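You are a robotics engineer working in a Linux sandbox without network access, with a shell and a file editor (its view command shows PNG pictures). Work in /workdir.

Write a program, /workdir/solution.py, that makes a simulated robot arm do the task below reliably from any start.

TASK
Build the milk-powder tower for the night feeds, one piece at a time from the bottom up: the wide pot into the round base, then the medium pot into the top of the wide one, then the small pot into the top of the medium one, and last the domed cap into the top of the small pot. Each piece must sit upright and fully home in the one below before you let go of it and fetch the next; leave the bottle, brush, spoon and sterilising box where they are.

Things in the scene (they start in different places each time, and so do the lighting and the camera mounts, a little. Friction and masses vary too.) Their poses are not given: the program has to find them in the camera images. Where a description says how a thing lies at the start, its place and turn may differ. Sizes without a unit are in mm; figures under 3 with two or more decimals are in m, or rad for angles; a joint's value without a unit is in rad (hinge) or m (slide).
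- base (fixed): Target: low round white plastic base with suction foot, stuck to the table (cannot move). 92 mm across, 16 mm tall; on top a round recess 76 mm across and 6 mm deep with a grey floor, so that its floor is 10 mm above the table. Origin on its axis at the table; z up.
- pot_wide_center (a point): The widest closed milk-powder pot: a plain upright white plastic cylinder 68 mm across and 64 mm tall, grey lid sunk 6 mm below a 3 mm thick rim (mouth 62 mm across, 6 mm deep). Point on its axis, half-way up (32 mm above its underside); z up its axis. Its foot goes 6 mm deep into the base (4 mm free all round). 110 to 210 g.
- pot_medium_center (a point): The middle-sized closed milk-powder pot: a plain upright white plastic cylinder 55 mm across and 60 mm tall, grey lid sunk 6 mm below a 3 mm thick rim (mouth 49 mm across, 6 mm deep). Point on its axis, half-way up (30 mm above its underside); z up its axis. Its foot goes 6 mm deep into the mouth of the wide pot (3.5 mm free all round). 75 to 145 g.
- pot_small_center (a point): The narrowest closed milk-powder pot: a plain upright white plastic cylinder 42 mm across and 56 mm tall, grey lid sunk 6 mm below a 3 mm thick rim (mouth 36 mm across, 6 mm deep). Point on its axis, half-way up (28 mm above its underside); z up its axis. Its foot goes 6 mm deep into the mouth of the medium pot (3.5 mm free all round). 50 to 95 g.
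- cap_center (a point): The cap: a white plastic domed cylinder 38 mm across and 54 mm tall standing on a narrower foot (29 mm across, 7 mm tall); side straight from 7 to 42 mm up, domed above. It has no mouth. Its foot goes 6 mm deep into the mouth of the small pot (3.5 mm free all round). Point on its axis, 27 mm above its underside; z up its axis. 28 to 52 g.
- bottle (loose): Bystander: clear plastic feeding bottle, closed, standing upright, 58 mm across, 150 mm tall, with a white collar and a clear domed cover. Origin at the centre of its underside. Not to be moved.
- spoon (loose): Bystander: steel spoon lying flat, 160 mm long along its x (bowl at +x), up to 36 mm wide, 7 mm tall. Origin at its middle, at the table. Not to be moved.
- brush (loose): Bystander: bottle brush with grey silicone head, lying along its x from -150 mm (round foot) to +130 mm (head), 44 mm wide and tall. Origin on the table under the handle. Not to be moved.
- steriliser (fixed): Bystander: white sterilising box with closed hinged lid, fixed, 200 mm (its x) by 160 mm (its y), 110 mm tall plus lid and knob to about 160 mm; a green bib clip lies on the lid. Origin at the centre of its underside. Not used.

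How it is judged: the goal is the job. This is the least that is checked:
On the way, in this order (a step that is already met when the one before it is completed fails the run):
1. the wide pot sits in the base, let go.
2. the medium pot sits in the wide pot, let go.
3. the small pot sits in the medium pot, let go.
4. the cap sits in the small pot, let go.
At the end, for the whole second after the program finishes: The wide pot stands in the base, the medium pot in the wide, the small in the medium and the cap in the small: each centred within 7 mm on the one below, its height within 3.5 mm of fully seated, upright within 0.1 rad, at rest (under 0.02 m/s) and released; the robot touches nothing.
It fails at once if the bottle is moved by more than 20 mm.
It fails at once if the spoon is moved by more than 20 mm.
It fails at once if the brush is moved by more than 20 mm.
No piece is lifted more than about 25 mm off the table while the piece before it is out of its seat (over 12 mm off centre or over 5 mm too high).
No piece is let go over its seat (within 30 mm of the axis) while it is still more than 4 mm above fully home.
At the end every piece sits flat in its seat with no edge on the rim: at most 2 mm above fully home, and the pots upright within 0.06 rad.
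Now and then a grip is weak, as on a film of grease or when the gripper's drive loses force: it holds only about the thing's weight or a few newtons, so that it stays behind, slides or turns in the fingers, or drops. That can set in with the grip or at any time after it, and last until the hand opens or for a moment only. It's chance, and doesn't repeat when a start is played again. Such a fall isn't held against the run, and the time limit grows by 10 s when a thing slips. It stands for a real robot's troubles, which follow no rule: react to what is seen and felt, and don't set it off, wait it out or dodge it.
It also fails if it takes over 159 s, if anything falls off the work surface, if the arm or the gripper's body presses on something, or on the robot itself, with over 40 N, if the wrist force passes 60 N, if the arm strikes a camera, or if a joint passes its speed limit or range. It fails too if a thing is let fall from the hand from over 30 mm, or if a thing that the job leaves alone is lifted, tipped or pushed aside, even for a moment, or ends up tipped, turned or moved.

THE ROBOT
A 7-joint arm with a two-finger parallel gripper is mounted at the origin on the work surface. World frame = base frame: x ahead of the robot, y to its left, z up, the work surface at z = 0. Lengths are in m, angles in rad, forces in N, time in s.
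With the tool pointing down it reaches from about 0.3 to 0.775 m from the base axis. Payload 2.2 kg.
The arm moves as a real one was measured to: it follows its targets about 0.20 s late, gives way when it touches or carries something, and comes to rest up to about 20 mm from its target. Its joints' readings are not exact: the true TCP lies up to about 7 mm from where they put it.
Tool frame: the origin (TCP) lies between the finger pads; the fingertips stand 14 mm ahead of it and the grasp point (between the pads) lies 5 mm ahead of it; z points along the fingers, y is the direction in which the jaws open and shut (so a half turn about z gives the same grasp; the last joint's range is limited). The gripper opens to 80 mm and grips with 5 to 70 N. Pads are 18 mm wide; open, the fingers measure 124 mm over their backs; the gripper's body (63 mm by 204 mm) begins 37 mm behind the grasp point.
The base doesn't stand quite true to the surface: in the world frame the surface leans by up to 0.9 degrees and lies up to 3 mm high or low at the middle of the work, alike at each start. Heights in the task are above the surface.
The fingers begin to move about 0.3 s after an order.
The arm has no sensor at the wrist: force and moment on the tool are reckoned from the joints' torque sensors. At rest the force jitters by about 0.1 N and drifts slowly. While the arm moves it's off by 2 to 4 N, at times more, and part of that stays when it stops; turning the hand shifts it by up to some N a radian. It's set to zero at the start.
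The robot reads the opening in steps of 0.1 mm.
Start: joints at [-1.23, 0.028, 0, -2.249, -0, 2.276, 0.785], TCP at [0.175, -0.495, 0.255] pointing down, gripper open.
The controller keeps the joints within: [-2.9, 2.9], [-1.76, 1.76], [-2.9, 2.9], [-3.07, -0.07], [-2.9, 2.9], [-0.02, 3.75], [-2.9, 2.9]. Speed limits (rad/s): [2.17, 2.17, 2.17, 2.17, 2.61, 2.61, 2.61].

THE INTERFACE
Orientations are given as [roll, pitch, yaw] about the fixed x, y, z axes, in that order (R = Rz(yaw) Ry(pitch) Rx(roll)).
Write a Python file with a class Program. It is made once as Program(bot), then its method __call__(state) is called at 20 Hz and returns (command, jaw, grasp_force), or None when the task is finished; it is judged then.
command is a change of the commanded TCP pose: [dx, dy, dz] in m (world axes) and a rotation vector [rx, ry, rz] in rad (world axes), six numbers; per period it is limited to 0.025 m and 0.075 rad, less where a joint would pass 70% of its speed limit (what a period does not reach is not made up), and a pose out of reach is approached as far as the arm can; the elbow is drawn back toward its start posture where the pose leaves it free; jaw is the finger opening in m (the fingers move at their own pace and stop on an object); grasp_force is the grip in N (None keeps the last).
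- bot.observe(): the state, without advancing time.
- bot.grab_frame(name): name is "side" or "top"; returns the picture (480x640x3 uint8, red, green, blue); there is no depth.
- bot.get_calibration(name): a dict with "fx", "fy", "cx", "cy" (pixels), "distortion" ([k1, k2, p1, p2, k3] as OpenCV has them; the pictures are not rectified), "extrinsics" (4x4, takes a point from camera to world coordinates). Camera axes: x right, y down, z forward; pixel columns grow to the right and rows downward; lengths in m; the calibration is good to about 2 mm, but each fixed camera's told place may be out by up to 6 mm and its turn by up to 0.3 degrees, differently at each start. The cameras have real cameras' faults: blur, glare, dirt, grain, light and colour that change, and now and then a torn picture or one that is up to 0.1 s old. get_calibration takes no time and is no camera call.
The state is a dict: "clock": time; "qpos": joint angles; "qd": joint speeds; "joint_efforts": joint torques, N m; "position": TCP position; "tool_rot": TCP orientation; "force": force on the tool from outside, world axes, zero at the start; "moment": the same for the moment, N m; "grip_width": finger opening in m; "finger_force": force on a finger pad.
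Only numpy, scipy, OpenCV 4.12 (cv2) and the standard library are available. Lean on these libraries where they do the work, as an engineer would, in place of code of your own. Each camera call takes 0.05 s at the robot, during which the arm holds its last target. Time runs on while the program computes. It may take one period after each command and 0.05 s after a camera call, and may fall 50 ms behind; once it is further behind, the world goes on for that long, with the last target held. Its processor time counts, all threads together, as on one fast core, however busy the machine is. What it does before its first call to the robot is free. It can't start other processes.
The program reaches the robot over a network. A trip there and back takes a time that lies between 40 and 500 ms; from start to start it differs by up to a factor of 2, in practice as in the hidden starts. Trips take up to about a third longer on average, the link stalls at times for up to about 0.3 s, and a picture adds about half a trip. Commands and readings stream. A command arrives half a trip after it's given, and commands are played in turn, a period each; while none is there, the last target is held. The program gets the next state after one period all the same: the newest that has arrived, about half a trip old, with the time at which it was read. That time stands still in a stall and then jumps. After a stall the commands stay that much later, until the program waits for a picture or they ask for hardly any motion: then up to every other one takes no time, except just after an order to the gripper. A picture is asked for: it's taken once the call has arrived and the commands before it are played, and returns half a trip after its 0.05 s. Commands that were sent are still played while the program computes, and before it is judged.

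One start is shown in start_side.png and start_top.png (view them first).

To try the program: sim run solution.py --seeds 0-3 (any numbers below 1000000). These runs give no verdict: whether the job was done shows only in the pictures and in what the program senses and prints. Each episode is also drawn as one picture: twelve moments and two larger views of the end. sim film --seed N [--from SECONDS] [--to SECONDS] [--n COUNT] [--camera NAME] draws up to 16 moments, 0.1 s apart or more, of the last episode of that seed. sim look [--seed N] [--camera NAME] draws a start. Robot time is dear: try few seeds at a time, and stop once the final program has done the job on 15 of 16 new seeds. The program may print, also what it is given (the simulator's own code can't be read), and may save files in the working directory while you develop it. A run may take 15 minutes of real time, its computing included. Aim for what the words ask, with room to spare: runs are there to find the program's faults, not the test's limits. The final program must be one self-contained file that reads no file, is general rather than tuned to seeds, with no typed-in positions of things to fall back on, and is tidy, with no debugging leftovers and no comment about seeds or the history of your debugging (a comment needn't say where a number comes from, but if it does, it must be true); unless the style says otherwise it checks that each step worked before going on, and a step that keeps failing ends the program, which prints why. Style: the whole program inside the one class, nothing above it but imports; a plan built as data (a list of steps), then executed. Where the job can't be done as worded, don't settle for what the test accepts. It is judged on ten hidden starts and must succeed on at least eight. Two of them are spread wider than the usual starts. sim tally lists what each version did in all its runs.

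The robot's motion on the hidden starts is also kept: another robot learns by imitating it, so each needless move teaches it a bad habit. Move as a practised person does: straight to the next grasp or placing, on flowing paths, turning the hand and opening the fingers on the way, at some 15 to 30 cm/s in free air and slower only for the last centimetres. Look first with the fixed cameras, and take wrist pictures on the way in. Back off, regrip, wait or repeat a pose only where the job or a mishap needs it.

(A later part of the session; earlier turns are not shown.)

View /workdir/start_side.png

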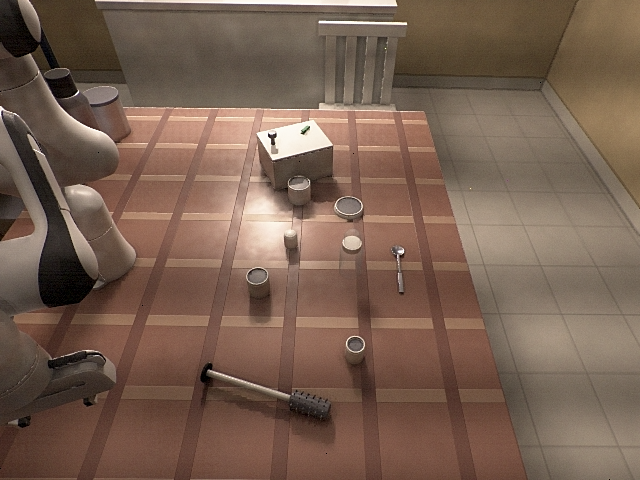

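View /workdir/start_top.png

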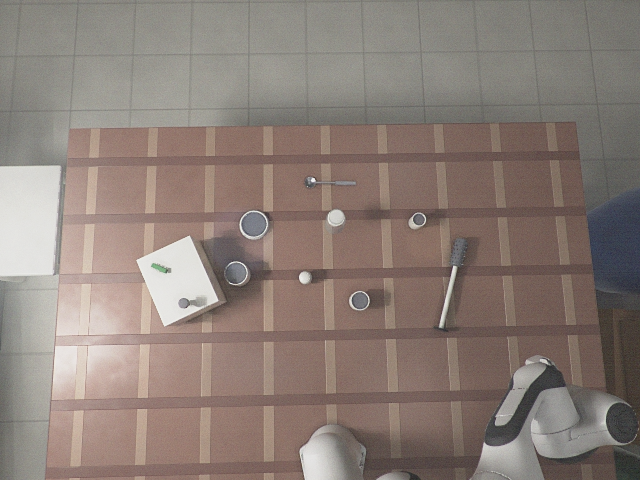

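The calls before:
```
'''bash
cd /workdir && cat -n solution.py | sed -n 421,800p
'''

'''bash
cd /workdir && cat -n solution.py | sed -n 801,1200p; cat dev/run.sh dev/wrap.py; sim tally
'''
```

```text
   421	        """Room round the hand and pose of the best grasp with the jaws square to heading and leaning toward it.
   422	
   423	        With inset, the grasp is moved the way it leans so that the gripper's body clears the end of the piece.
   424	        """
   425	        along, best = np.array([np.cos(heading), np.sin(heading), 0]), (-1, -1, None)
   426	        for lean in leans:
   427	            shift = inset * np.sign(lean) * max(self._radius(piece) - .017, 0)
   428	            for yaw in heading + np.pi * np.arange(-2, 3):
   429	                pose = np.r_[centre + shift * along, lean * np.cross([0, 0, 1], along)[:2], yaw]
   430	                pose[:3] -= self._rotation(pose).apply([0, 0, .008])
   431	                room = self._arm_room(pose, piece)
   432	                merit = min(room, .02) - .002 * abs(yaw - self.goal[5]) - .004 * abs(lean)
   433	                if merit > best[0]:
   434	                    best = merit, room, pose
   435	        return best[1:]
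   436	
   437	    def _choose_release(self, piece, grasp, in_hand, headings):
   438	        """The nearest pose with room in which to let go of a lying piece taken at grasp.
   439	
   440	        With no headings it is to stand upright. Otherwise it is to lie so that it can be stood up next,
   441	        whichever of the headings its top has now; if there are two, with an end toward the side camera.
   442	        """
   443	        lean = grasp[3:5] @ [-np.sin(grasp[5]), np.cos(grasp[5])] * (1 if headings else -1)
   444	        height = self._radius(piece) if headings else self._height(piece) / 2
   445	        discs, spots = self._obstacles(piece), self._spots(grasp[:2])
   446	        free = (np.linalg.norm(spots[:, None, :2] - discs[:, :2], axis=2) - discs[:, 2]).min(1)
   447	        options = []
   448	        for turn in np.radians(np.arange(-180, 181, 15)):
   449	            if len(headings) < 2 or abs(np.sin(headings[0] + turn)) > .8:
   450	                yaw = grasp[5] + turn
   451	                pose = np.r_[0, 0, height, -lean * np.sin(yaw), lean * np.cos(yaw), yaw]
   452	                pose[:3] -= self._rotation(pose).apply(in_hand)
   453	                options += [(np.linalg.norm(spot[:2] - grasp[:2]) + .1 * abs(turn) + 4 * max(.13 - gap, 0),
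   454	                             spot, turn, pose + np.r_[spot, 0, 0, 0]) for spot, gap in zip(spots, free) if gap > .05]
   455	        best_room, best = 0, None
   456	        for count, (_, spot, turn, pose) in enumerate(sorted(options, key=lambda option: option[0])):
   457	            room = self._arm_room(pose, piece)
   458	            for heading in headings:
   459	                if room > best_room:
   460	                    room = min(room, self._lying_grasp(piece, spot + [0, 0, height], heading + turn, [np.pi / 4])[0])
   461	            if room > best_room:
   462	                best_room, best = room, pose
   463	            if best_room > max(.025 - count * 5e-5, .003):
   464	                return best
   465	        raise self.Mishap(f"there is no room to stand the {piece} up")
   466	
   467	    def _spots(self, first):
   468	        """Points of the surface in easy reach, after the given one."""
   469	        grid = np.mgrid[.38:.69:.03, -.3:.31:.03].reshape(2, -1).T
   470	        places = np.vstack([first, grid[np.linalg.norm(grid, axis=1) < .7]])
   471	        return np.column_stack([places, self._surface(places)])
   472	
   473	    # ------------------------------------------------------------------ shapes and poses
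   474	
   475	    def _radius(self, name):
   476	        return max(radius for radius, _ in self.SHAPES[name]["profile"])
   477	
   478	    def _height(self, name):
   479	        return self.SHAPES[name]["profile"][-1][1]
   480	
   481	    def _solid(self, name, point, rotation):
   482	        """Points on the outside of a thing whose underside is centred on point."""
   483	        return point + rotation.apply(np.vstack([self.CIRCLE * r + [0, 0, z] for r, z in self.SHAPES[name]["profile"]]))
   484	
   485	    def _surface(self, places):
   486	        return self.x[self.PLANE][0] + (places - self.MIDDLE) @ self.x[self.PLANE][1:]
   487	
   488	    def _lean(self):
   489	        """Rotation vector that takes the vertical to the normal of the surface."""
   490	        _, along_x, along_y = self.x[self.PLANE]
   491	        return np.array([along_y, -along_x, 0])
   492	
   493	    def _upright(self, point, height, yaw):
   494	        """Hand pose square to the surface, height above point."""
   495	        lean = self._lean()
   496	        return np.r_[point + Rotation.from_rotvec(lean).apply([0, 0, height]), lean[:2], yaw]
   497	
   498	    def _carrying(self, point, height, yaw):
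   499	        """Hand pose that has the underside of the held piece height above point."""
   500	        pose = self._upright(point, height, yaw)
   501	        pose[:3] -= self._rotation(pose).apply(self.x[self.HELD])
   502	        return pose
   503	
   504	    @staticmethod
   505	    def _rotation(pose):
   506	        return Rotation.from_rotvec([pose[3], pose[4], 0]) * Rotation.from_euler("xz", [np.pi, pose[5]])
   507	
   508	    def _kinematics(self, joints):
   509	        """The links' frames, the TCP and its Jacobian."""
   510	        frames = [np.eye(4)]
   511	        for (a, d, twist), c, s in zip(self.LINKS, np.cos(joints), np.sin(joints)):
   512	            flat = 1 - abs(twist)
   513	            frames.append(frames[-1] @ [[c, -s, 0, a], [s * flat, c * flat, -twist, -twist * d],
   514	                                        [s * twist, c * twist, flat, flat * d], [0, 0, 0, 1]])
   515	        frames = np.array(frames[1:])
   516	        origins, axes = frames[:, :3, 3], frames[:, :3, 2]
   517	        tcp = origins[6] + self.TOOL_LENGTH * axes[6]
   518	        return frames, tcp, np.vstack([np.cross(axes, tcp - origins).T, axes.T])
   519	
   520	    def _jacobian(self):
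   521	        return self._kinematics(self.state["qpos"])[2]
   522	
   523	    def _joints_for(self, pose):
   524	        """Joint angles that reach the pose well inside their ranges, or None."""
   525	        bearing, wanted = np.arctan2(pose[1], pose[0]), self._rotation(pose) * Rotation.from_euler("z", np.pi / 4)
   526	        joints = np.array([bearing, .4, 0, -2.1, 0, 2.5, np.pi / 4 + bearing - pose[5]])
   527	        # Leaning far, and toward the robot, would straighten the wrist into its singularity.
   528	        inward = pose[3:5] @ [np.sin(bearing), -np.cos(bearing)]
   529	        if abs(joints[6]) > self.JOINT_RANGE[1, 6] or inward * np.linalg.norm(pose[3:5]) > .17:
   530	            return None
   531	        for _ in range(12):
   532	            frames, tcp, jacobian = self._kinematics(joints)
   533	            error = np.r_[pose[:3] - tcp, (wanted * Rotation.from_matrix(frames[6, :3, :3].T)).as_rotvec()]
   534	            pull = .3 * (self.START_JOINTS - joints)
   535	            move = pull + np.linalg.lstsq(jacobian, error - jacobian @ pull, rcond=None)[0]
   536	            joints += move / max(1, 2 * np.abs(move).max())
   537	        inside = np.all(joints > self.JOINT_RANGE[0] + .15) and np.all(joints < self.JOINT_RANGE[1] - .15)
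   538	        return joints if inside and joints[3] < -.7 and np.abs(error).max() < .01 else None
   539	
   540	    def _arm_balls(self, joints):
   541	        """Balls (x, y, z, radius) that cover the arm from the wrist back to the elbow."""
   542	        frames = self._kinematics(joints)[0]
   543	        upper_arm, elbow, wrist, flange = frames[[2, 3, 4, 6], :3, 3]
   544	        bulge = wrist + .075 * frames[4, :3, 1]
   545	        balls = [[*(flange + along * frames[6, :3, 2]), .048] for along in (-.04, .01, .06)]
   546	        balls += [[*wrist, .062], [*(wrist - .03 * frames[4, :3, 1]), .055]]
   547	        balls += [[*(bulge + share * (elbow - bulge)), .06] for share in np.linspace(0, 1, 7)]
   548	        balls += [[*(elbow + share * (wrist - elbow)), .075] for share in (.2, .35, .5)]
   549	        balls += [[*(elbow + side * frames[3, :3, 2]), .075] for side in (-.05, .05)] + [[*upper_arm, .09]]
   550	        return np.array(balls)
   551	
   552	    def _hand(self):
   553	        """Position and rotation of the TCP, corrected for the joints' zero errors."""
   554	        error = self._jacobian() @ self.x[self.JOINTS]
   555	        return (self.state["position"] + error[:3],
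   556	                Rotation.from_rotvec(error[3:]) * Rotation.from_euler("xyz", self.state["tool_rot"]))
   557	
   558	    def _pose(self):
   559	        position, rotation = self._hand()
   560	        axis = np.cross([0, 0, -1], rotation.apply([0, 0, 1]))
   561	        lean = axis / np.sinc(np.arcsin(min(np.linalg.norm(axis), 1)) / np.pi)
   562	        ahead = (Rotation.from_rotvec(-lean) * rotation).apply([1, 0, 0])
   563	        yaw = np.arctan2(ahead[1], ahead[0])
   564	        if self.goal is not None:
   565	            yaw += 2 * np.pi * np.round((self.goal[5] - yaw) / (2 * np.pi))
   566	        return np.r_[position, lean[:2], yaw]
   567	
   568	    # ------------------------------------------------------------------ the filter
   569	    # A located point is a pair: its estimate, and the derivative of that by the filter's state.
   570	
   571	    def _standing(self, name):
   572	        """Centre of the underside of a thing that stands on the table or in the tower."""
   573	        place = self.x[self.PLACE[name]]
   574	        slope = np.zeros((3, self.SIZE))
   575	        slope[:2, self.PLACE[name]] = np.eye(2)
   576	        slope[2, self.PLANE] = np.r_[1, place - self.MIDDLE]
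   577	        return np.r_[place, self._surface(place) + self.level[name]], slope
   578	
   579	    def _home(self, seat):
   580	        """Centre of the floor of a seat."""
   581	        point, slope = self._standing(seat)
   582	        return self._upright(point, self._height(seat) - self.SEAT_DEPTH, 0)[:3], slope
   583	
   584	    def _on_hand(self, local):
   585	        position, rotation = self._hand()
   586	        arm, jacobian = rotation.apply(local), self._jacobian()
   587	        slope = np.zeros((3, self.SIZE))
   588	        slope[:, self.JOINTS] = jacobian[:3] + np.cross(jacobian[3:].T, arm).T
   589	        return position + arm, slope
   590	
   591	    def _in_hand(self):
   592	        """Centre of the underside of the held piece."""
   593	        point, slope = self._on_hand(self.x[self.HELD])
   594	        slope[:, self.HELD] = self._hand()[1].as_matrix()
   595	        return point, slope
   596	
   597	    def _forget(self, part, value, sigma):
   598	        self.x[part] = value
   599	        self.cov[part, :] = self.cov[:, part] = 0
   600	        self.cov[part, part] = np.diag(np.square(sigma))
   601	
   602	    def _loosen_held(self, slide):
   603	        """Allow for the piece having slid in the fingers, by about this much downward."""
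   604	        self.x[self.HELD] += [0, 0, slide]
   605	        self.cov[self.HELD, self.HELD] += np.diag([.0007, 0, .005]) ** 2
   606	        self.may_have_slid = False
   607	
   608	    def _update(self, slope, residual, noise):
   609	        before = self._pose()
   610	        gain = self.cov @ slope.T @ np.linalg.inv(slope @ self.cov @ slope.T + noise)
   611	        self.x += gain @ residual
   612	        self.cov -= gain @ slope @ self.cov
   613	        self.cov = (self.cov + self.cov.T) / 2
   614	        # The hand has not moved, only the estimate of where it is.
   615	        self.goal = self.goal + self._pose() - before
   616	
   617	    def _tie(self, first, second, directions, sigma):
   618	        """Tell the filter that two located points coincide along the given directions."""
   619	        directions = np.atleast_2d(directions)
   620	        self._update(directions @ (first[1] - second[1]), directions @ (second[0] - first[0]),
   621	                     np.eye(len(directions)) * sigma ** 2)
   622	
   623	    def _take_in_hand(self, piece):
   624	        """The jaws centre the piece between them; across them and in height it stays where it stood."""
   625	        self._forget(self.HELD, [0, 0, self.SHAPES[piece]["grip"]], [.02, .0003, .02])
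   626	        self._tie(self._in_hand(), self._standing(piece), [self._hand()[1].apply([1, 0, 0]), [0, 0, 1]], .0005)
   627	
   628	    def _leave_at(self, piece, level, sigma):
   629	        self.level[piece] = level
   630	        self._forget(self.PLACE[piece], self._in_hand()[0][:2], [.02, .02])
   631	        self._tie(self._standing(piece), self._in_hand(), np.eye(3)[:2], sigma)
   632	
   633	    def _leave_in_seat(self, piece):
   634	        seat = self.SEAT_OF[piece]
   635	        if abs(self._in_hand()[0][2] - self._home(seat)[0][2]) < .002 and not self.may_have_slid:
   636	            self._tie(self._in_hand(), self._home(seat), [0, 0, 1], .0008)
   637	        self._leave_at(piece, self.level[seat] + self._height(seat) - self.SEAT_DEPTH, .0012)
   638	        self.seated.append(piece)
   639	
   640	    # ------------------------------------------------------------------ searching the table
   641	
   642	    @staticmethod
   643	    def _camera(calibration):
   644	        c = calibration
   645	        mount = np.array(c["extrinsics"], float)
   646	        view = np.linalg.inv(mount)[:3]
   647	        return dict(matrix=np.array([[c["fx"], 0, c["cx"]], [0, c["fy"], c["cy"]], [0, 0, 1.]]),
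   648	                    distortion=np.array(c["distortion"], float), view=view, eye=mount[:3, 3],
   649	                    turn=cv2.Rodrigues(view[:, :3])[0], shift=view[:, 3].copy())
   650	
   651	    def _picture(self, name):
   652	        image = self.bot.grab_frame(name)
   653	        self.state = self.bot.observe()
   654	        return name, image
   655	
   656	    def _project(self, name, points):
   657	        camera, error = self.cameras[name], self.x[self.CAMERA[name]]
   658	        points = np.atleast_2d(points)
   659	        points = points + error[:3] + np.cross(error[3:], points - camera["eye"])
   660	        return cv2.projectPoints(points, camera["turn"], camera["shift"], camera["matrix"], camera["distortion"])[0][:, 0]
   661	
   662	    def _plan_view(self, picture, height, cell):
   663	        """Log colours of the level plane at this height, and the (x, y) of each of its cells."""
   664	        name, image = picture
   665	        camera, corner = self.cameras[name], np.array([.2, -.62])
   666	        columns, rows = int(.74 / cell), int(1.28 / cell)
   667	        to_camera = camera["view"] @ [[cell, 0, corner[0]], [0, cell, corner[1]], [0, 0, height], [0, 0, 1]]
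   668	        maps = cv2.initUndistortRectifyMap(camera["matrix"], camera["distortion"], np.linalg.inv(to_camera),
   669	                                           np.eye(3), (columns, rows), cv2.CV_32FC1)
   670	        view = cv2.remap(image, *maps, cv2.INTER_LINEAR, borderMode=cv2.BORDER_REPLICATE)
   671	        places = corner + cell * np.dstack(np.meshgrid(np.arange(columns), np.arange(rows)))
   672	        return cv2.log(view.astype(np.float32) + 10), places
   673	
   674	    def _peaks(self, score, places, count, margin):
   675	        """Rows and columns of the highest peaks that lie at least margin outside all known things."""
   676	        peaks = np.argwhere(score == cv2.dilate(score, np.ones((9, 9))))
   677	        peaks = peaks[np.argsort(-score[tuple(peaks.T)])[:150]]
   678	        discs = self._obstacles()
   679	        gaps = np.linalg.norm(places[tuple(peaks.T)][:, None] - discs[:, :2], axis=2) - discs[:, 2]
   680	        return [tuple(peak) for peak in peaks[gaps.min(1, initial=1) > margin][:count]]
   681	
   682	    def _round_things(self, picture, radius, mouth, height, count):
   683	        """Best places for a white disc or ring at this height."""
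   684	        cell = .002
   685	        view, places = self._plan_view(picture, height, cell)
   686	        half = int((radius + .007) / cell)
   687	        distance = np.hypot(*np.mgrid[-half:half + 1, -half:half + 1]) * cell
   688	        template = np.clip((radius - distance) / .003 + .5, 0, 1).astype(np.float32)
   689	        if mouth:
   690	            template -= .8 * np.clip((mouth - distance) / .003 + .5, 0, 1)
   691	        blue = view[..., 1] + view[..., 2]
   692	        match = cv2.matchTemplate(blue, template, cv2.TM_CCOEFF_NORMED).clip(0)
   693	        score = match ** 4 * np.sqrt(cv2.matchTemplate(blue, template, cv2.TM_CCOEFF).clip(0))
   694	        places = places[half:, half:]
   695	        return [places[peak] for peak in self._peaks(score, places, count, .01)]
   696	
   697	    def _long_things(self, picture, length, width, height, count, cell=.005, border=.016):
   698	        """Best centres and headings for a pale rectangle at this height."""
   699	        view, places = self._plan_view(picture, height, cell)
   700	        pale = 2 * view[..., 2] - 1.5 * view[..., 0]
   701	        half = int((np.hypot(length, width) / 2 + border) / cell)
   702	        y, x = np.mgrid[-half:half + 1, -half:half + 1] * cell
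   703	        headings, scores = np.radians(np.arange(0, 180, 6)), []
   704	        for c, s in zip(np.cos(headings), np.sin(headings)):
   705	            outside = np.maximum(np.abs(c * x + s * y) - length / 2, np.abs(c * y - s * x) - width / 2)
   706	            inner, outer = (outside <= 0) & (outside > -border), (outside > 0) & (outside < border)
   707	            scores.append(cv2.filter2D(pale, -1, inner / inner.sum() - outer / outer.sum()))
   708	        scores = np.array(scores)
   709	        return [(places[peak], headings[np.argmax(scores[:, peak[0], peak[1]])])
   710	                for peak in self._peaks(scores.max(0), places, count, .01)]
   711	
   712	    def _add_bystander(self, centre, heading, along, across, radius, top):
   713	        """Cover a bystander with upright discs (x, y, radius, top) at these offsets in its own axes."""
   714	        axes = np.array([[np.cos(heading), np.sin(heading)], [-np.sin(heading), np.cos(heading)]])
   715	        discs = [[*(centre + [a, b] @ axes), radius, top] for a in along for b in across]
   716	        self.bystanders = np.vstack([self.bystanders, discs])
   717	
   718	    def _find_upright(self, name, top, side, least):
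   719	        """Search the table for a thing that stands upright, taking the place that both cameras support best."""
   720	        rim, radius, height = self.SHAPES[name]["rim"], self._radius(name), self._height(name)
   721	        disc = (rim[0] + .0015, rim[0] - .0015, height) if rim else (radius, 0, height - .006)
   722	        before = self.x, self.cov, self.goal
   723	        best, found = least, None
   724	        for place in (place for picture in (top, side) for place in self._round_things(picture, *disc, 5)):
   725	            self.x, self.cov, self.level[name] = before[0].copy(), before[1].copy(), 0.0
   726	            self._forget(self.PLACE[name], place, [.006, .006])
   727	            supports = [self._sight_standing(name, picture, .35) for picture in (top, side)]
   728	            support = np.mean([.45 if value is None else value for value in supports])
   729	            if support > best:
   730	                best, found = support, (self.x, self.cov, self.goal)
   731	            self.x, self.cov, self.goal = before
   732	            del self.level[name]
   733	            if best > .62:
   734	                break
   735	        self.note("found", name, best)
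   736	        if found:
   737	            (self.x, self.cov, self.goal), self.level[name] = found, 0.0
   738	        return found is not None
   739	
   740	    def _find_lying(self, name, top, side):
   741	        """Best fit of the piece on its side: support (0 to 2), centre, heading of its top, and whether that is sure."""
   742	        radius, height = self._radius(name), self._height(name)
   743	
   744	        def fit(picture, centre, heading, spread):
   745	            rotation = Rotation.from_euler("yz", [np.pi / 2, heading])
   746	            edges = self._edges(picture[0], name, centre - rotation.apply([0, 0, height / 2]), rotation, False)
   747	            if picture is side:
   748	                edges = self._unhidden("side", edges, name, centre)
   749	                if len(edges[0]) < 25:
   750	                    return None, centre, heading
   751	            shift, support = self._match(picture[1], edges, spread ** 2 * np.eye(2))
   752	            return support, centre + np.r_[np.linalg.solve(self._pixel_slope(picture[0], centre)[:, :2], shift), 0], heading
   753	
   754	        fits = []
   755	        for place, heading in self._long_things(top, height, 2 * radius, radius, 3, cell=.003, border=.009):
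   756	            centre = np.r_[place, self._surface(place) + radius]
   757	            for quarter in range(2):
   758	                support, at, turned = max((fit(top, centre, heading + quarter * np.pi / 2 + turn, 1.2)
   759	                                           for turn in np.linspace(-.18, .18, 7)), key=lambda result: result[0])
   760	                fits.append((support + (fit(side, at, turned, .4)[0] or support), at, turned))
   761	        support, centre, heading = max(fits, key=lambda result: result[0])
   762	        self.note("lying", name, support, centre, heading)
   763	        lead = (self._mouth_lead if self.SHAPES[name]["rim"] else self._dome_lead)(name, centre, heading, top, side)
   764	        self.note("lead", lead)
   765	        return support, centre, heading + np.pi * (lead < 0), abs(lead) > 1
   766	
   767	    def _brightness(self, picture, points):
   768	        pixels = self._project(picture[0], points.reshape(-1, 3)).astype(np.float32)[None]
   769	        return np.log(cv2.remap(picture[1], pixels, None, cv2.INTER_CUBIC).mean(2) + 10).reshape(points.shape[:-1])
   770	
   771	    def _mouth_lead(self, name, centre, heading, _, side):
   772	        """Evidence (sure beyond 1 either way) that a lying pot's mouth points along heading: its lid is dark."""
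   773	        rotation = Rotation.from_euler("yz", [np.pi / 2, heading])
   774	        axis, to_eye = rotation.apply([0, 0, 1]), self.cameras["side"]["eye"] - centre
   775	        facing = axis @ to_eye / np.linalg.norm(to_eye)
   776	        end, radius = centre + np.sign(facing) * axis * self._height(name) / 2, self._radius(name)
   777	        middle, edge = (np.median(self._brightness(side, end + rotation.apply(self.CIRCLE * r)))
   778	                        for r in (.45 * radius, radius - .002))
   779	        return np.sign(edge - middle - .29) * facing / .36
   780	
   781	    def _dome_lead(self, name, centre, heading, *pictures):
   782	        """Evidence (sure beyond 1 either way) that the lying cap's dome points along heading: a line marks its foot."""
   783	        rotation = Rotation.from_euler("yz", [np.pi / 2, heading])
   784	        ring, axis = rotation.apply(self.CIRCLE), rotation.apply([0, 0, 1])
   785	        lead = 0
   786	        for picture in pictures:
   787	            arc = ring[np.argsort(ring @ (centre - self.cameras[picture[0]]["eye"]))[:13]] * .017
   788	            for end in (-1, 1):
   789	                line = centre + end * np.arange(.012, .0261, .001)[:, None, None] * axis + arc
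   790	                profile = self._brightness(picture, line).mean(1)
   791	                lead -= end * np.max(np.minimum(np.maximum.accumulate(profile),
   792	                                                np.maximum.accumulate(profile[::-1])[::-1]) - profile)
   793	        return lead / .03
   794	
   795	    # ------------------------------------------------------------------ fitting outlines
   796	
   797	    @staticmethod
   798	    def _contour(pixels):
   799	        """Points a pixel apart round the convex hull of the pixels, and the outward normals."""
   800	        hull = cv2.convexHull(pixels.astype(np.float32))[:, 0].astype(float)
```

```text
   801	        hull = np.vstack([hull, hull[:1]])
   802	        run = np.r_[0, np.cumsum(np.linalg.norm(np.diff(hull, axis=0), axis=1))]
   803	        even = np.linspace(0, run[-1], int(run[-1]), endpoint=False)
   804	        points = np.column_stack([np.interp(even, run, column) for column in hull.T])
   805	        normals = (np.roll(points, -1, 0) - np.roll(points, 1, 0))[:, ::-1] * [1, -1]
   806	        return points, normals / np.linalg.norm(normals, axis=1, keepdims=True)
   807	
   808	    def _edges(self, camera, name, point, rotation, with_rim=True):
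   809	        """Expected edges of a thing: pixels, normals and kinds (0 outline, 1 bright rim)."""
   810	        points, normals = self._contour(self._project(camera, self._solid(name, point, rotation)))
   811	        if not (with_rim and self.SHAPES[name]["rim"]):
   812	            return points, normals, np.zeros(len(points), int)
   813	        radius, height = self.SHAPES[name]["rim"]
   814	        ring, across = self._contour(self._project(camera, point + rotation.apply(self.CIRCLE * radius + [0, 0, height])))
   815	        apart = np.linalg.norm(points[:, None] - ring, axis=2).min(1) > 2
   816	        return (np.vstack([points[apart], ring]), np.vstack([normals[apart], across]),
   817	                np.repeat([0, 1], [apart.sum(), len(ring)]))
   818	
   819	    def _unhidden(self, camera, edges, name, point):
   820	        """The edges of the named thing, which is at point, that neither the arm nor a nearer thing covers."""
   821	        position, rotation = self._hand()
   822	        eye = self.cameras[camera]["eye"]
   823	        cube = np.array(np.meshgrid([-1, 1], [-1, 1], [-1, 1])).reshape(3, -1).T
   824	        finger = self.state["grip_width"] / 2 + .009
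   825	        hand = [position + rotation.apply(centre + cube * size) for centre, size in (
   826	            ([0, 0, -.09], [.022, .102, .056]), ([0, finger, -.009], [.009, .008, .023]),
   827	            ([0, -finger, -.009], [.009, .008, .023]))]
   828	        others = [self._solid(other, self._standing(other)[0], Rotation.identity())
   829	                  for other in self.level if other not in (name, self.held)]
   830	        if self.held not in (None, name):
   831	            others.append(self._solid(self.held, self._in_hand()[0], rotation * Rotation.from_euler("x", np.pi)))
   832	        solids = [solid for solid in others + hand if np.linalg.norm(solid.mean(0) - eye) < np.linalg.norm(point - eye)]
   833	        visible = np.ones(len(edges[0]), bool)
   834	        for solid in solids + (hand if name == self.held else []):
   835	            sides = ConvexHull(self._project(camera, solid)).equations
   836	            visible &= (edges[0] @ sides[:, :2].T + sides[:, 2]).max(1) > .7
   837	        balls = self._arm_balls(self.state["qpos"])
   838	        depths = np.linalg.norm(balls[:, :3] - eye, axis=1)
   839	        sizes = (balls[:, 3] + .008) / depths * self.cameras[camera]["matrix"][0, 0] * (depths < np.linalg.norm(point - eye))
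   840	        visible &= np.all(np.linalg.norm(edges[0][:, None] - self._project(camera, balls[:, :3]), axis=2) > sizes, axis=1)
   841	        return tuple(part[visible] for part in edges)
   842	
   843	    @staticmethod
   844	    def _match(image, edges, spread):
   845	        """Shift (pixels) that best lays the edges on the image, and the mean support there (0 to 1).
   846	
   847	        spread is the covariance of the shift. Edges of kind 2 are dark on the inside.
   848	        """
   849	        points, normals, kinds = edges
   850	        step, reach = .25, min(3.5 * np.sqrt(np.linalg.eigvalsh(spread)[-1]) + 1, 10)
   851	        middle = int((reach * 1.42 + 2) / step)
   852	        along = points[:, None] + normals[:, None] * step * np.arange(-middle, middle + 1)[:, None]
   853	        colour = np.log(cv2.remap(image, along.astype(np.float32), None, cv2.INTER_CUBIC).astype(np.float32) + 15)
   854	        light, red = colour @ [.3, .5, .2], colour[..., 0] - colour[..., 2]
   855	        rise, redder, bend = (ndimage.gaussian_filter1d(values, 2., axis=1, order=order)
   856	                              for values, order in ((light, 1), (red, 1), (light, 2)))
   857	        support = np.choose(kinds[:, None], [4 * np.hypot(rise, 2 * redder), -11 * bend, 4 * rise]).clip(0)
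   858	        support = ndimage.uniform_filter1d(support, 3, axis=0)
   859	        support /= support.max(1, keepdims=True) + .08
   860	        steps = np.arange(-int(reach / step), int(reach / step) + 1) * step
   861	        shifts = np.array(np.meshgrid(steps, steps)).reshape(2, -1).T
   862	        doubt = np.sum(shifts @ np.linalg.inv(spread + .1 * np.eye(2)) * shifts, axis=1)
   863	        shifts, doubt = shifts[doubt < 16], doubt[doubt < 16]
   864	        columns = (shifts @ normals.T / step + middle).astype(np.float32)
   865	        rows = np.tile(np.arange(len(points), dtype=np.float32), (len(shifts), 1))
   866	        score = cv2.remap(support.astype(np.float32), columns, rows, cv2.INTER_LINEAR).mean(1)
   867	        best = np.argmax(score - .008 * doubt)
   868	        weight = (score - .9 * score[best]).clip(0) * (np.linalg.norm(shifts - shifts[best], axis=1) < 1)
   869	        weight[best] += 1e-9
   870	        return weight @ shifts / weight.sum(), score[best]
   871	
   872	    def _pixel_slope(self, camera, point):
   873	        """Derivative of a point's pixel by its place."""
   874	        pixels = self._project(camera, point + np.vstack([np.zeros(3), np.eye(3) * .001]))
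   875	        return (pixels[1:] - pixels[0]).T / .001
   876	
   877	    def _sight(self, picture, located, edges, sigma, least, label):
   878	        """Measure a located point by the edges round it, and update the filter if their support is at least least.
   879	
   880	        Returns the support, or None if too little of the thing is in view to tell.
   881	        """
   882	        camera, image = picture
   883	        if len(edges[0]) < 16:
   884	            self.note("hidden", label, camera)
   885	            return None
   886	        point, slope = located[0], located[1].copy()
   887	        slope[:, self.CAMERA[camera]] = np.hstack([np.eye(3), np.cross(np.eye(3), point - self.cameras[camera]["eye"]).T])
   888	        slope = self._pixel_slope(camera, point) @ slope
   889	        noise = sigma ** 2 * np.eye(2) + .5 * np.linalg.inv(edges[1].T @ edges[1] + .01 * np.eye(2))
   890	        spread = slope @ self.cov @ slope.T + noise
   891	        shift, support = self._match(image, edges, spread)
   892	        if np.linalg.norm(shift) > 1:
   893	            rest, support = self._match(image, (edges[0] + shift, *edges[1:]), .3 * np.eye(2))
   894	            shift += rest
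   895	        self.note("sight", label, camera, shift, np.sqrt(np.diag(spread)), support, edges, image)
   896	        if support >= least:
   897	            self._update(slope, shift, noise)
   898	        return support if support >= least or len(edges[0]) > 35 else None
   899	
   900	    def _sight_standing(self, name, picture, least=.47):
   901	        point, slope = self._standing(name)
   902	        middle = point + [0, 0, self._height(name) - .015]
   903	        edges = self._edges(picture[0], name, point, Rotation.from_rotvec(self._lean()))
   904	        sigma = 1.5 if self.SHAPES[name].get("rough") else .15
   905	        return self._sight(picture, (middle, slope), self._unhidden(picture[0], edges, name, middle), sigma, least, name)
   906	
   907	    def _is_seen(self, name, picture, least):
   908	        return (self._sight_standing(name, picture, least) or 0) >= least
   909	
   910	    def _held_edges(self, camera):
   911	        point = self._in_hand()[0] + self.HELD_BIAS
   912	        edges = self._edges(camera, self.held, point, self._hand()[1] * Rotation.from_euler("x", np.pi))
   913	        return self._unhidden(camera, edges, self.held, point + [0, 0, self._height(self.held) / 2])
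   914	
   915	    def _sight_held(self, picture, may_slide=True):
   916	        """Measure the held piece, first looking whether it has slid down in the fingers."""
   917	        camera, image = picture
   918	        edges = self._held_edges(camera)
   919	        if may_slide and len(edges[0]) >= 16:
   920	            down = -self._pixel_slope(camera, self._in_hand()[0])[:, 2]
   921	            slides = np.arange(0, .022, .0015)
   922	            support = np.array([self._match(image, (edges[0] + slide * down, *edges[1:]), .04 * np.eye(2))[1]
   923	                                for slide in slides]) - 4 * slides
   924	            self.note("slides", (support * 100).astype(int))
   925	            if self.may_have_slid or support[3:].max() > support[:2].max() + .05:
   926	                self.note("slid", slides[np.argmax(support)])
   927	                self._loosen_held(slides[np.argmax(support)])
   928	                edges = self._held_edges(camera)
   929	        return self._sight(picture, self._in_hand(), edges, .25, .42, "held")
   930	
   931	    def _sight_cover(self, top):
   932	        """Measure the hand's place by the dark round cover on top of the wrist."""
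   933	        rotation, joint_7 = self._hand()[1], Rotation.from_euler("z", np.pi / 4 - self.state["qpos"][6])
   934	        located = self._on_hand(joint_7.apply(self.COVER))
   935	        points, normals = self._contour(self._project("top", located[0] + rotation.apply(self.CIRCLE * self.COVER_RADIUS)))
   936	        # Its dome hides the edge on the side away from the base.
   937	        away = self._pixel_slope("top", located[0]) @ (rotation * joint_7).apply([1, 0, 0])
   938	        near = normals @ away < .6 * np.linalg.norm(away)
   939	        return self._sight(top, located, (points[near], normals[near], np.full(near.sum(), 2)), .3, .33, "cover")
   940	
   941	    # ------------------------------------------------------------------ finding a way
   942	
   943	    def _obstacles(self, leave_out=None):
   944	        """Upright discs (x, y, radius, top) for all that is known to stand on the table."""
   945	        things = [[*self.x[self.PLACE[name]], self._radius(name), level + self._height(name)]
   946	                  for name, level in self.level.items() if name not in (leave_out, self.held)]
   947	        return np.vstack([self.bystanders, *things])
   948	
   949	    def _side_gaps(self, poses, discs):
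   950	        """For each part of the upright hand: its level distance to each disc, and its lowest point over the TCP."""
   951	        offset = discs[:, :2] - poses[:, None, :2]
   952	        cos, sin = np.cos(poses[:, 5:]), np.sin(poses[:, 5:])
   953	        across = np.abs(offset[..., 0] * cos + offset[..., 1] * sin)
   954	        along = np.abs(offset[..., 0] * sin - offset[..., 1] * cos)
   955	        parts = [(np.hypot((across - thick).clip(0), (along - long).clip(0)) - discs[:, 2], low)
   956	                 for thick, long, low in ((.0315, .102, .032), (.012, .062, -.014))]
   957	        parts.append((np.hypot(across, along) - .048 - discs[:, 2], .10))
   958	        if self.held:
   959	            parts.append((np.hypot(across, along) - self._radius(self.held) - discs[:, 2], -self.x[self.HELD][2]))
   960	        return parts
   961	
   962	    def _room(self, poses, discs):
   963	        """Least distance to the discs, for each part of the upright hand and each pose."""
   964	        return np.array([np.maximum(gap, 2 * (poses[:, 2:3] + low - discs[:, 3])).min(1)
   965	                       for gap, low in self._side_gaps(poses, discs)])
   966	
   967	    def _arm_room(self, pose, piece):
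   968	        """Least distance between the arm at any pose and all but the piece; -1 if the pose is out of reach."""
   969	        joints = self._joints_for(pose)
   970	        if joints is None:
   971	            return -1
   972	        finger = self.OPEN / 2 + .008
   973	        hand = np.array([[0, y, z, .033] for y in np.linspace(-.072, .072, 5) for z in (-.062, -.11)]
   974	                        + [[0, y, z, .013] for y in (-finger, finger) for z in (.002, -.02)])
   975	        hand[:, :3] = pose[:3] + self._rotation(pose).apply(hand[:, :3])
   976	        balls, discs = np.vstack([hand, self._arm_balls(joints)]), self._obstacles(piece)
   977	        discs = np.vstack([discs, [0, 0, .12, .2]])  # the robot's own foot
   978	        aside = np.linalg.norm(balls[:, None, :2] - discs[:, :2], axis=2) - discs[:, 2]
   979	        return np.min(np.hypot(aside.clip(0), (balls[:, 2:3] - discs[:, 3]).clip(0)) - balls[:, 3:])
   980	
   981	    def _choose_yaw(self, point, piece, near, in_view):
   982	        """Yaw for the hand round the piece at point: with room, close to the yaws in near, open to the side camera."""
   983	        yaws = np.arctan2(point[1], point[0]) + np.arange(-1.85, 3.3, .04)
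   984	        poses = np.column_stack([np.tile(np.r_[point + [0, 0, self.SHAPES[piece]["grip"]], 0, 0], (len(yaws), 1)), yaws])
   985	        discs = self._obstacles(piece)
   986	        room = self._room(poses, discs[np.linalg.norm(discs[:, :2] - point[:2], axis=1) > .02])
   987	        cost = np.sum(((.028 - room).clip(0) / .008) ** 2, axis=0) + sum(.3 * np.abs(yaws - yaw) for yaw in near)
   988	        if in_view:
   989	            sight = point - self.cameras["side"]["eye"]
   990	            cost += 3 * np.sin(yaws - np.arctan2(sight[1], sight[0])) ** 2
   991	        self.note("yaw", piece, yaws[np.argmin(cost)], room[:2, np.argmin(cost)].min())
   992	        return yaws[np.argmin(cost)]
   993	
   994	    def _travel(self, target):
   995	        """Go straight to the target, arching just enough to clear what stands on the way."""
   996	        if np.abs(self.goal[3:5]).max() > .1:
   997	            yield from self._transfer(target)
   998	            return
   999	        share = np.linspace(0, 1, 41)
  1000	        poses = self.goal + share[:, None] * (target - self.goal)
  1001	        discs = self._obstacles()
  1002	        for gap, low in self._side_gaps(poses, discs):
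  1003	            # What the hand stands close to at either end need only be cleared if the way leads closer still.
  1004	            margin = np.minimum(gap[0], gap[-1]).clip(.016, .034) - .004
  1005	            margin[np.minimum(gap[0], gap[-1]) < .008] = .03
  1006	            poses[:, 2] = np.maximum(poses[:, 2], np.where(gap < margin, discs[:, 3] - low + .035, 0).max(1))
  1007	        if self.held:
  1008	            poses[:, 2] = np.maximum(poses[:, 2], self.x[self.HELD][2] + .03)
  1009	        arch = ConvexHull(np.vstack([np.column_stack([share, poses[:, 2]]), [[0, -1], [1, -1]]])).vertices
  1010	        points = list(poses[np.sort(arch[arch < len(share)])])
  1011	        speeds = [.15] + [.27] * (len(points) - 1)
  1012	        if points[-1][2] > target[2] + .05:
  1013	            points.append(target + .05 * self.UP)
  1014	            speeds.append(.18)
  1015	        yield from self._follow(points + [target], speeds + [.09])
  1016	
  1017	    def _transfer(self, target):
  1018	        """Go to the target over everything near, for a hand that leans on the way."""
  1019	        discs, line = self._obstacles(), np.linspace(self.goal[:2], target[:2], 12)
  1020	        near = np.linalg.norm(discs[:, None, :2] - line, axis=2).min(1) < .24
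  1021	        height = max(discs[near, 3].max(initial=.06) + .075, target[2])
  1022	        start, end = self.goal.copy(), target.copy()
  1023	        start[2], end[2] = max(height, start[2]), height
  1024	        yield from self._follow([start, end, target + min(.03, height - target[2]) * self.UP, target], [.2, .27, .2, .1])
  1025	
  1026	    def _rise(self, distance):
  1027	        yield from self._follow([self.goal + distance * self.UP], [.15])
  1028	
  1029	    # ------------------------------------------------------------------ moving
  1030	
  1031	    def _start_servo(self):
  1032	        self.goal, self.sent = self._pose(), self.START.copy()
  1033	        aim = self.goal - self._jacobian() @ self.x[self.JOINTS]
  1034	        self.offset, self.miss, self.ahead, self.push = np.zeros(6), np.zeros(6), self.sent - aim, np.zeros(7)
  1035	        self.now = self.state["clock"]
  1036	        self.times, self.aims = [self.now - 1], [aim]
  1037	        self.usual_force, self.pressed_for, self.weak_for = np.zeros(3), 0, 0
  1038	
  1039	    def _servo(self, goal, learn=True):
  1040	        """The command that takes the hand to goal.
  1041	
  1042	        The arm is a spring between its target and its joints' friction. The target is set ahead by what
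  1043	        that friction and the load take up, and by the offset that is seen to remain.
  1044	        """
  1045	        self.goal = goal
  1046	        self.now = max(self.now, self.state["clock"]) + self.DT
  1047	        jacobian, pose = self._jacobian(), self._pose()
  1048	        misread, inverse = jacobian @ self.x[self.JOINTS], np.linalg.pinv(jacobian)
  1049	        if learn and self.fresh:
  1050	            lagged = self.state["clock"] - np.array([.17, .24, .31, .44])
  1051	            past = np.array([np.interp(lagged, self.times, column) for column in np.transpose(self.aims)])
  1052	            speed = np.abs(past[:, 0] - past[:, -1]) / .27
  1053	            haste = np.linalg.norm(speed[:3]) / .05
  1054	            calm = 1 / (1 + (speed / ([.015] * 3 + [.05] * 3)) ** 2 + haste ** 2)
  1055	            self.miss = (calm * (pose - misread - past.mean(1) - self.offset)).clip(-self.MOST_OFFSET, self.MOST_OFFSET)
  1056	            self.offset += .12 * self.miss - .02 * min(haste, 3) * self.offset
  1057	            self.offset = self.offset.clip(-self.MOST_OFFSET, self.MOST_OFFSET)
  1058	        if learn:
  1059	            wanted = inverse @ (goal - pose - .1 * jacobian @ self.state["qd"])
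  1060	            self.push += .5 * (np.tanh(wanted / .002) - self.push)
  1061	        load = self.SAG + (self.SHAPES[self.held]["weight"] if self.held else 0)
  1062	        torque = self.FRICTION * self.push - self.TORQUE_BIAS + load * jacobian[2]
  1063	        stiffness = self.JOINT_STIFFNESS + jacobian.T @ self.TOOL_STIFFNESS @ jacobian
  1064	        self.ahead += .7 * (jacobian @ np.linalg.solve(stiffness, torque) - self.ahead)
  1065	        aim = goal - misread - self.offset - .4 * self.miss
  1066	        self.times, self.aims = self.times[-40:] + [self.now], self.aims[-40:] + [aim]
  1067	        step = aim + self.ahead - self.sent
  1068	        self.overload = max(1, np.linalg.norm(step[:3]) / .02, np.linalg.norm(step[3:]) / .07,
  1069	                            np.abs(inverse @ step).max() / (self.JOINT_SPEED * self.DT))
  1070	        step /= self.overload
  1071	        turn = self._rotation(self.sent + step) * self._rotation(self.sent).inv()
  1072	        self.sent = self.sent + step
  1073	        return np.r_[step[:3], turn.as_rotvec()], self.jaw, self.GRIP_FORCE
  1074	
  1075	    def _follow(self, points, speeds):
  1076	        """Move through the poses at the given speeds, rounding the corners."""
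  1077	        points = np.array([self.goal, *points])
  1078	        legs = np.diff(points, axis=0)
  1079	        spans = np.max([np.linalg.norm(legs[:, :3], axis=1) / speeds, np.linalg.norm(legs[:, 3:5], axis=1) / .6,
  1080	                        np.linalg.norm(legs[:, 3:], axis=1) / 1.1], axis=0)
  1081	        times = np.r_[0, np.cumsum(spans)]
  1082	        window = np.hanning(int(np.clip(times[-1] / self.DT, 5, 11)) | 1)
  1083	        margin = len(window) // 2
  1084	        ticks = np.arange(2 - margin, np.ceil(times[-1] / self.DT) + margin) * self.DT
  1085	        path = np.column_stack([np.interp(ticks, times, column) for column in points.T])
  1086	        for pose in ndimage.convolve1d(path, window / window.sum(), axis=0, mode="nearest"):
  1087	            for _ in range(6):
  1088	                yield self._servo(pose)
  1089	                self._feel()
  1090	                if self.overload < 1.6:
  1091	                    break
  1092	
  1093	    def _settle(self, tolerance):
  1094	        """Stay until the hand has caught up with its goal and all but stands still."""
  1095	        for _ in range(2):
  1096	            for _ in range(30):
  1097	                last = self.state["position"]
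  1098	                yield self._servo(self.goal)
  1099	                self._feel()
  1100	                error = self._pose() - self.goal
  1101	                if (self.fresh and np.linalg.norm(error[:2]) < tolerance and abs(error[2]) < 2 * tolerance
  1102	                        and np.linalg.norm(self.state["position"] - last) < .0005):
  1103	                    return
  1104	            if np.linalg.norm(error[:3]) < tolerance + .003:
  1105	                return
  1106	            # The controller has cut some commands short, so its target is not where it was sent.
  1107	            self.note("resync", error)
  1108	            self.sent += error + self.offset
  1109	            self.offset[:] = 0
  1110	        raise self.Mishap("the hand does not reach its goal")
  1111	
  1112	    def _lower(self, pose, tolerance=np.inf):
  1113	        """Lower the held piece along pose(height) until it lands, passing the rim only within tolerance of that line."""
  1114	        height, lowest = self.goal[2] - pose(0)[2], -.006
  1115	        for tick in range(120):
  1116	            aside = np.linalg.norm((self._pose() - pose(height))[:2])
  1117	            if not (.005 < height < .013 and aside > tolerance and tick < 40):
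  1118	                height = max(height - .035 * self.DT, lowest)
  1119	            yield self._servo(self.goal + (pose(height) - self.goal) * [.4, .4, .6, .4, .4, .4])
  1120	            self._feel()
  1121	            if height == lowest:
  1122	                break
  1123	        heights = []
  1124	        while len(heights) < 5 or (np.ptp(heights[-4:]) > .0004 and len(heights) < 30):
  1125	            yield self._servo(pose(height), learn=False)
  1126	            self._feel()
  1127	            if self.fresh:
  1128	                heights.append(self.state["position"][2])
  1129	        self.goal = self._pose() - .001 * self.UP
  1130	
  1131	    def note(self, *a):
  1132	        pass
#!/bin/bash
cd /workdir; mkdir -p dev/log; cat solution.py dev/wrap.py ${2:-/dev/null} > dev/logged.py
sim run dev/logged.py --seeds $1 > dev/out.txt; grep -v -e LOG -e 'printed:' -e drawn dev/out.txt | sed 's/(forces smoothed[^)]*)//'
awk '/^seed [0-9]+:/{s=$2;sub(":","",s)} /LOG/{print $2,s}' dev/out.txt | while read a b; do mv dev/log/$a.pkl dev/log/s$b.pkl; done

import pickle as _pk, time as _tm
_Base=Program
class Program(_Base):
    def __init__(s,bot):
        s.L=[];s.N=[];s.P=[];s.U=[]
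        s.id=int(bot.get_calibration('top')['extrinsics'][0][3]*1e6)
        s.cal={n:bot.get_calibration(n) for n in('top','side')}
        super().__init__(bot)
    def note(s,*a):
        t=s.state['clock']
        s.N.append((t,len(s.P)-1)+a)
    def _picture(s,n):
        p=super()._picture(n);s.P.append((n,p[1],dict(s.state),s.x.copy(),s.cov.copy(),s.held,dict(s.level),s.bystanders));return p
    def _sight_cover(s,p): s.U.append(('cover',len(s.P)-1));return super()._sight_cover(p)
    def _sight_held(s,p,**k): s.U.append(('held',len(s.P)-1,s.may_have_slid));return super()._sight_held(p,**k)
    def _sight_standing(s,n,p,*a,**k): s.U.append(('standing',len(s.P)-1,n));return super()._sight_standing(n,p,*a,**k)
    def _take_in_hand(s,n): s.U.append(('take',dict(s.state),n));return super()._take_in_hand(n)
    def _leave_in_seat(s,n): s.U.append(('leave',dict(s.state),n));return super()._leave_in_seat(n)
    def __call__(s,st):
        t=_tm.process_time()
        try: r=super().__call__(st)
        except Exception:
            import traceback;print(traceback.format_exc());r=None
        s.L.append(dict(st,goal=s.goal.copy(),sent=s.sent.copy(),offset=s.offset.copy(),pose=s._pose(),jaw=s.jaw,held=s.held,now=s.now,cpu=_tm.process_time()-t))
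        if st['clock']>155: r=None
        if r is None:
            _pk.dump(dict(L=s.L,N=s.N,U=s.U,P=s.P,x=s.x,cov=s.cov,cal=s.cal),open('/workdir/dev/log/%d.pkl'%s.id,'wb'));print('LOG',s.id)
        return r
versions 1-1: 24 runs
version 2, dev/probe.py: 1 runs, on seeds 1; peak wrist force 1 N, highest fall 0 mm, largest shift of a thing to be left alone 0 mm
version 3, dev/logged.py: 1 runs, on seeds 1; peak wrist force 4 N, highest fall 0 mm, largest shift of a thing to be left alone 0 mm
version 4, dev/logged.py: 5 runs, on seeds 2-6; peak wrist force 50 N, highest fall 0 mm, largest shift of a thing to be left alone 0 mm
version 5, dev/probe2.py: 1 runs, on seeds 2; peak wrist force 1 N, highest fall 0 mm, largest shift of a thing to be left alone 0 mm
version 6, dev/logged.py: 8 runs, on seeds 7-14; peak wrist force 10 N, highest fall 0 mm, largest shift of a thing to be left alone 0 mm
version 7, dev/logged.py: 3 runs, on seeds 15-17; peak wrist force 4 N, highest fall 98 mm, largest shift of a thing to be left alone 0 mm
version 8, dev/logged.py: 4 runs, on seeds 18-21; peak wrist force 4 N, highest fall 15 mm, largest shift of a thing to be left alone 0 mm
version 9, dev/logged.py: 8 runs, on seeds 22-29; peak wrist force 11 N, highest fall 0 mm, largest shift of a thing to be left alone 0 mm
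version 10, dev/logged.py: 6 runs, on seeds 30-35; peak wrist force 25 N, highest fall 144 mm, largest shift of a thing to be left alone 0 mm
version 11, dev/logged.py: 4 runs, on seeds 30-31,34,36; peak wrist force 12 N, highest fall 144 mm, largest shift of a thing to be left alone 0 mm
version 12, dev/logged.py: 6 runs, on seeds 30-31,33-34,37-38; peak wrist force 13 N, highest fall 165 mm, largest shift of a thing to be left alone 0 mm
version 13, dev/logged.py: 2 runs, on seeds 39-40; peak wrist force 10 N, highest fall 0 mm, largest shift of a thing to be left alone 0 mm
The program as it stands hasn't run.
```

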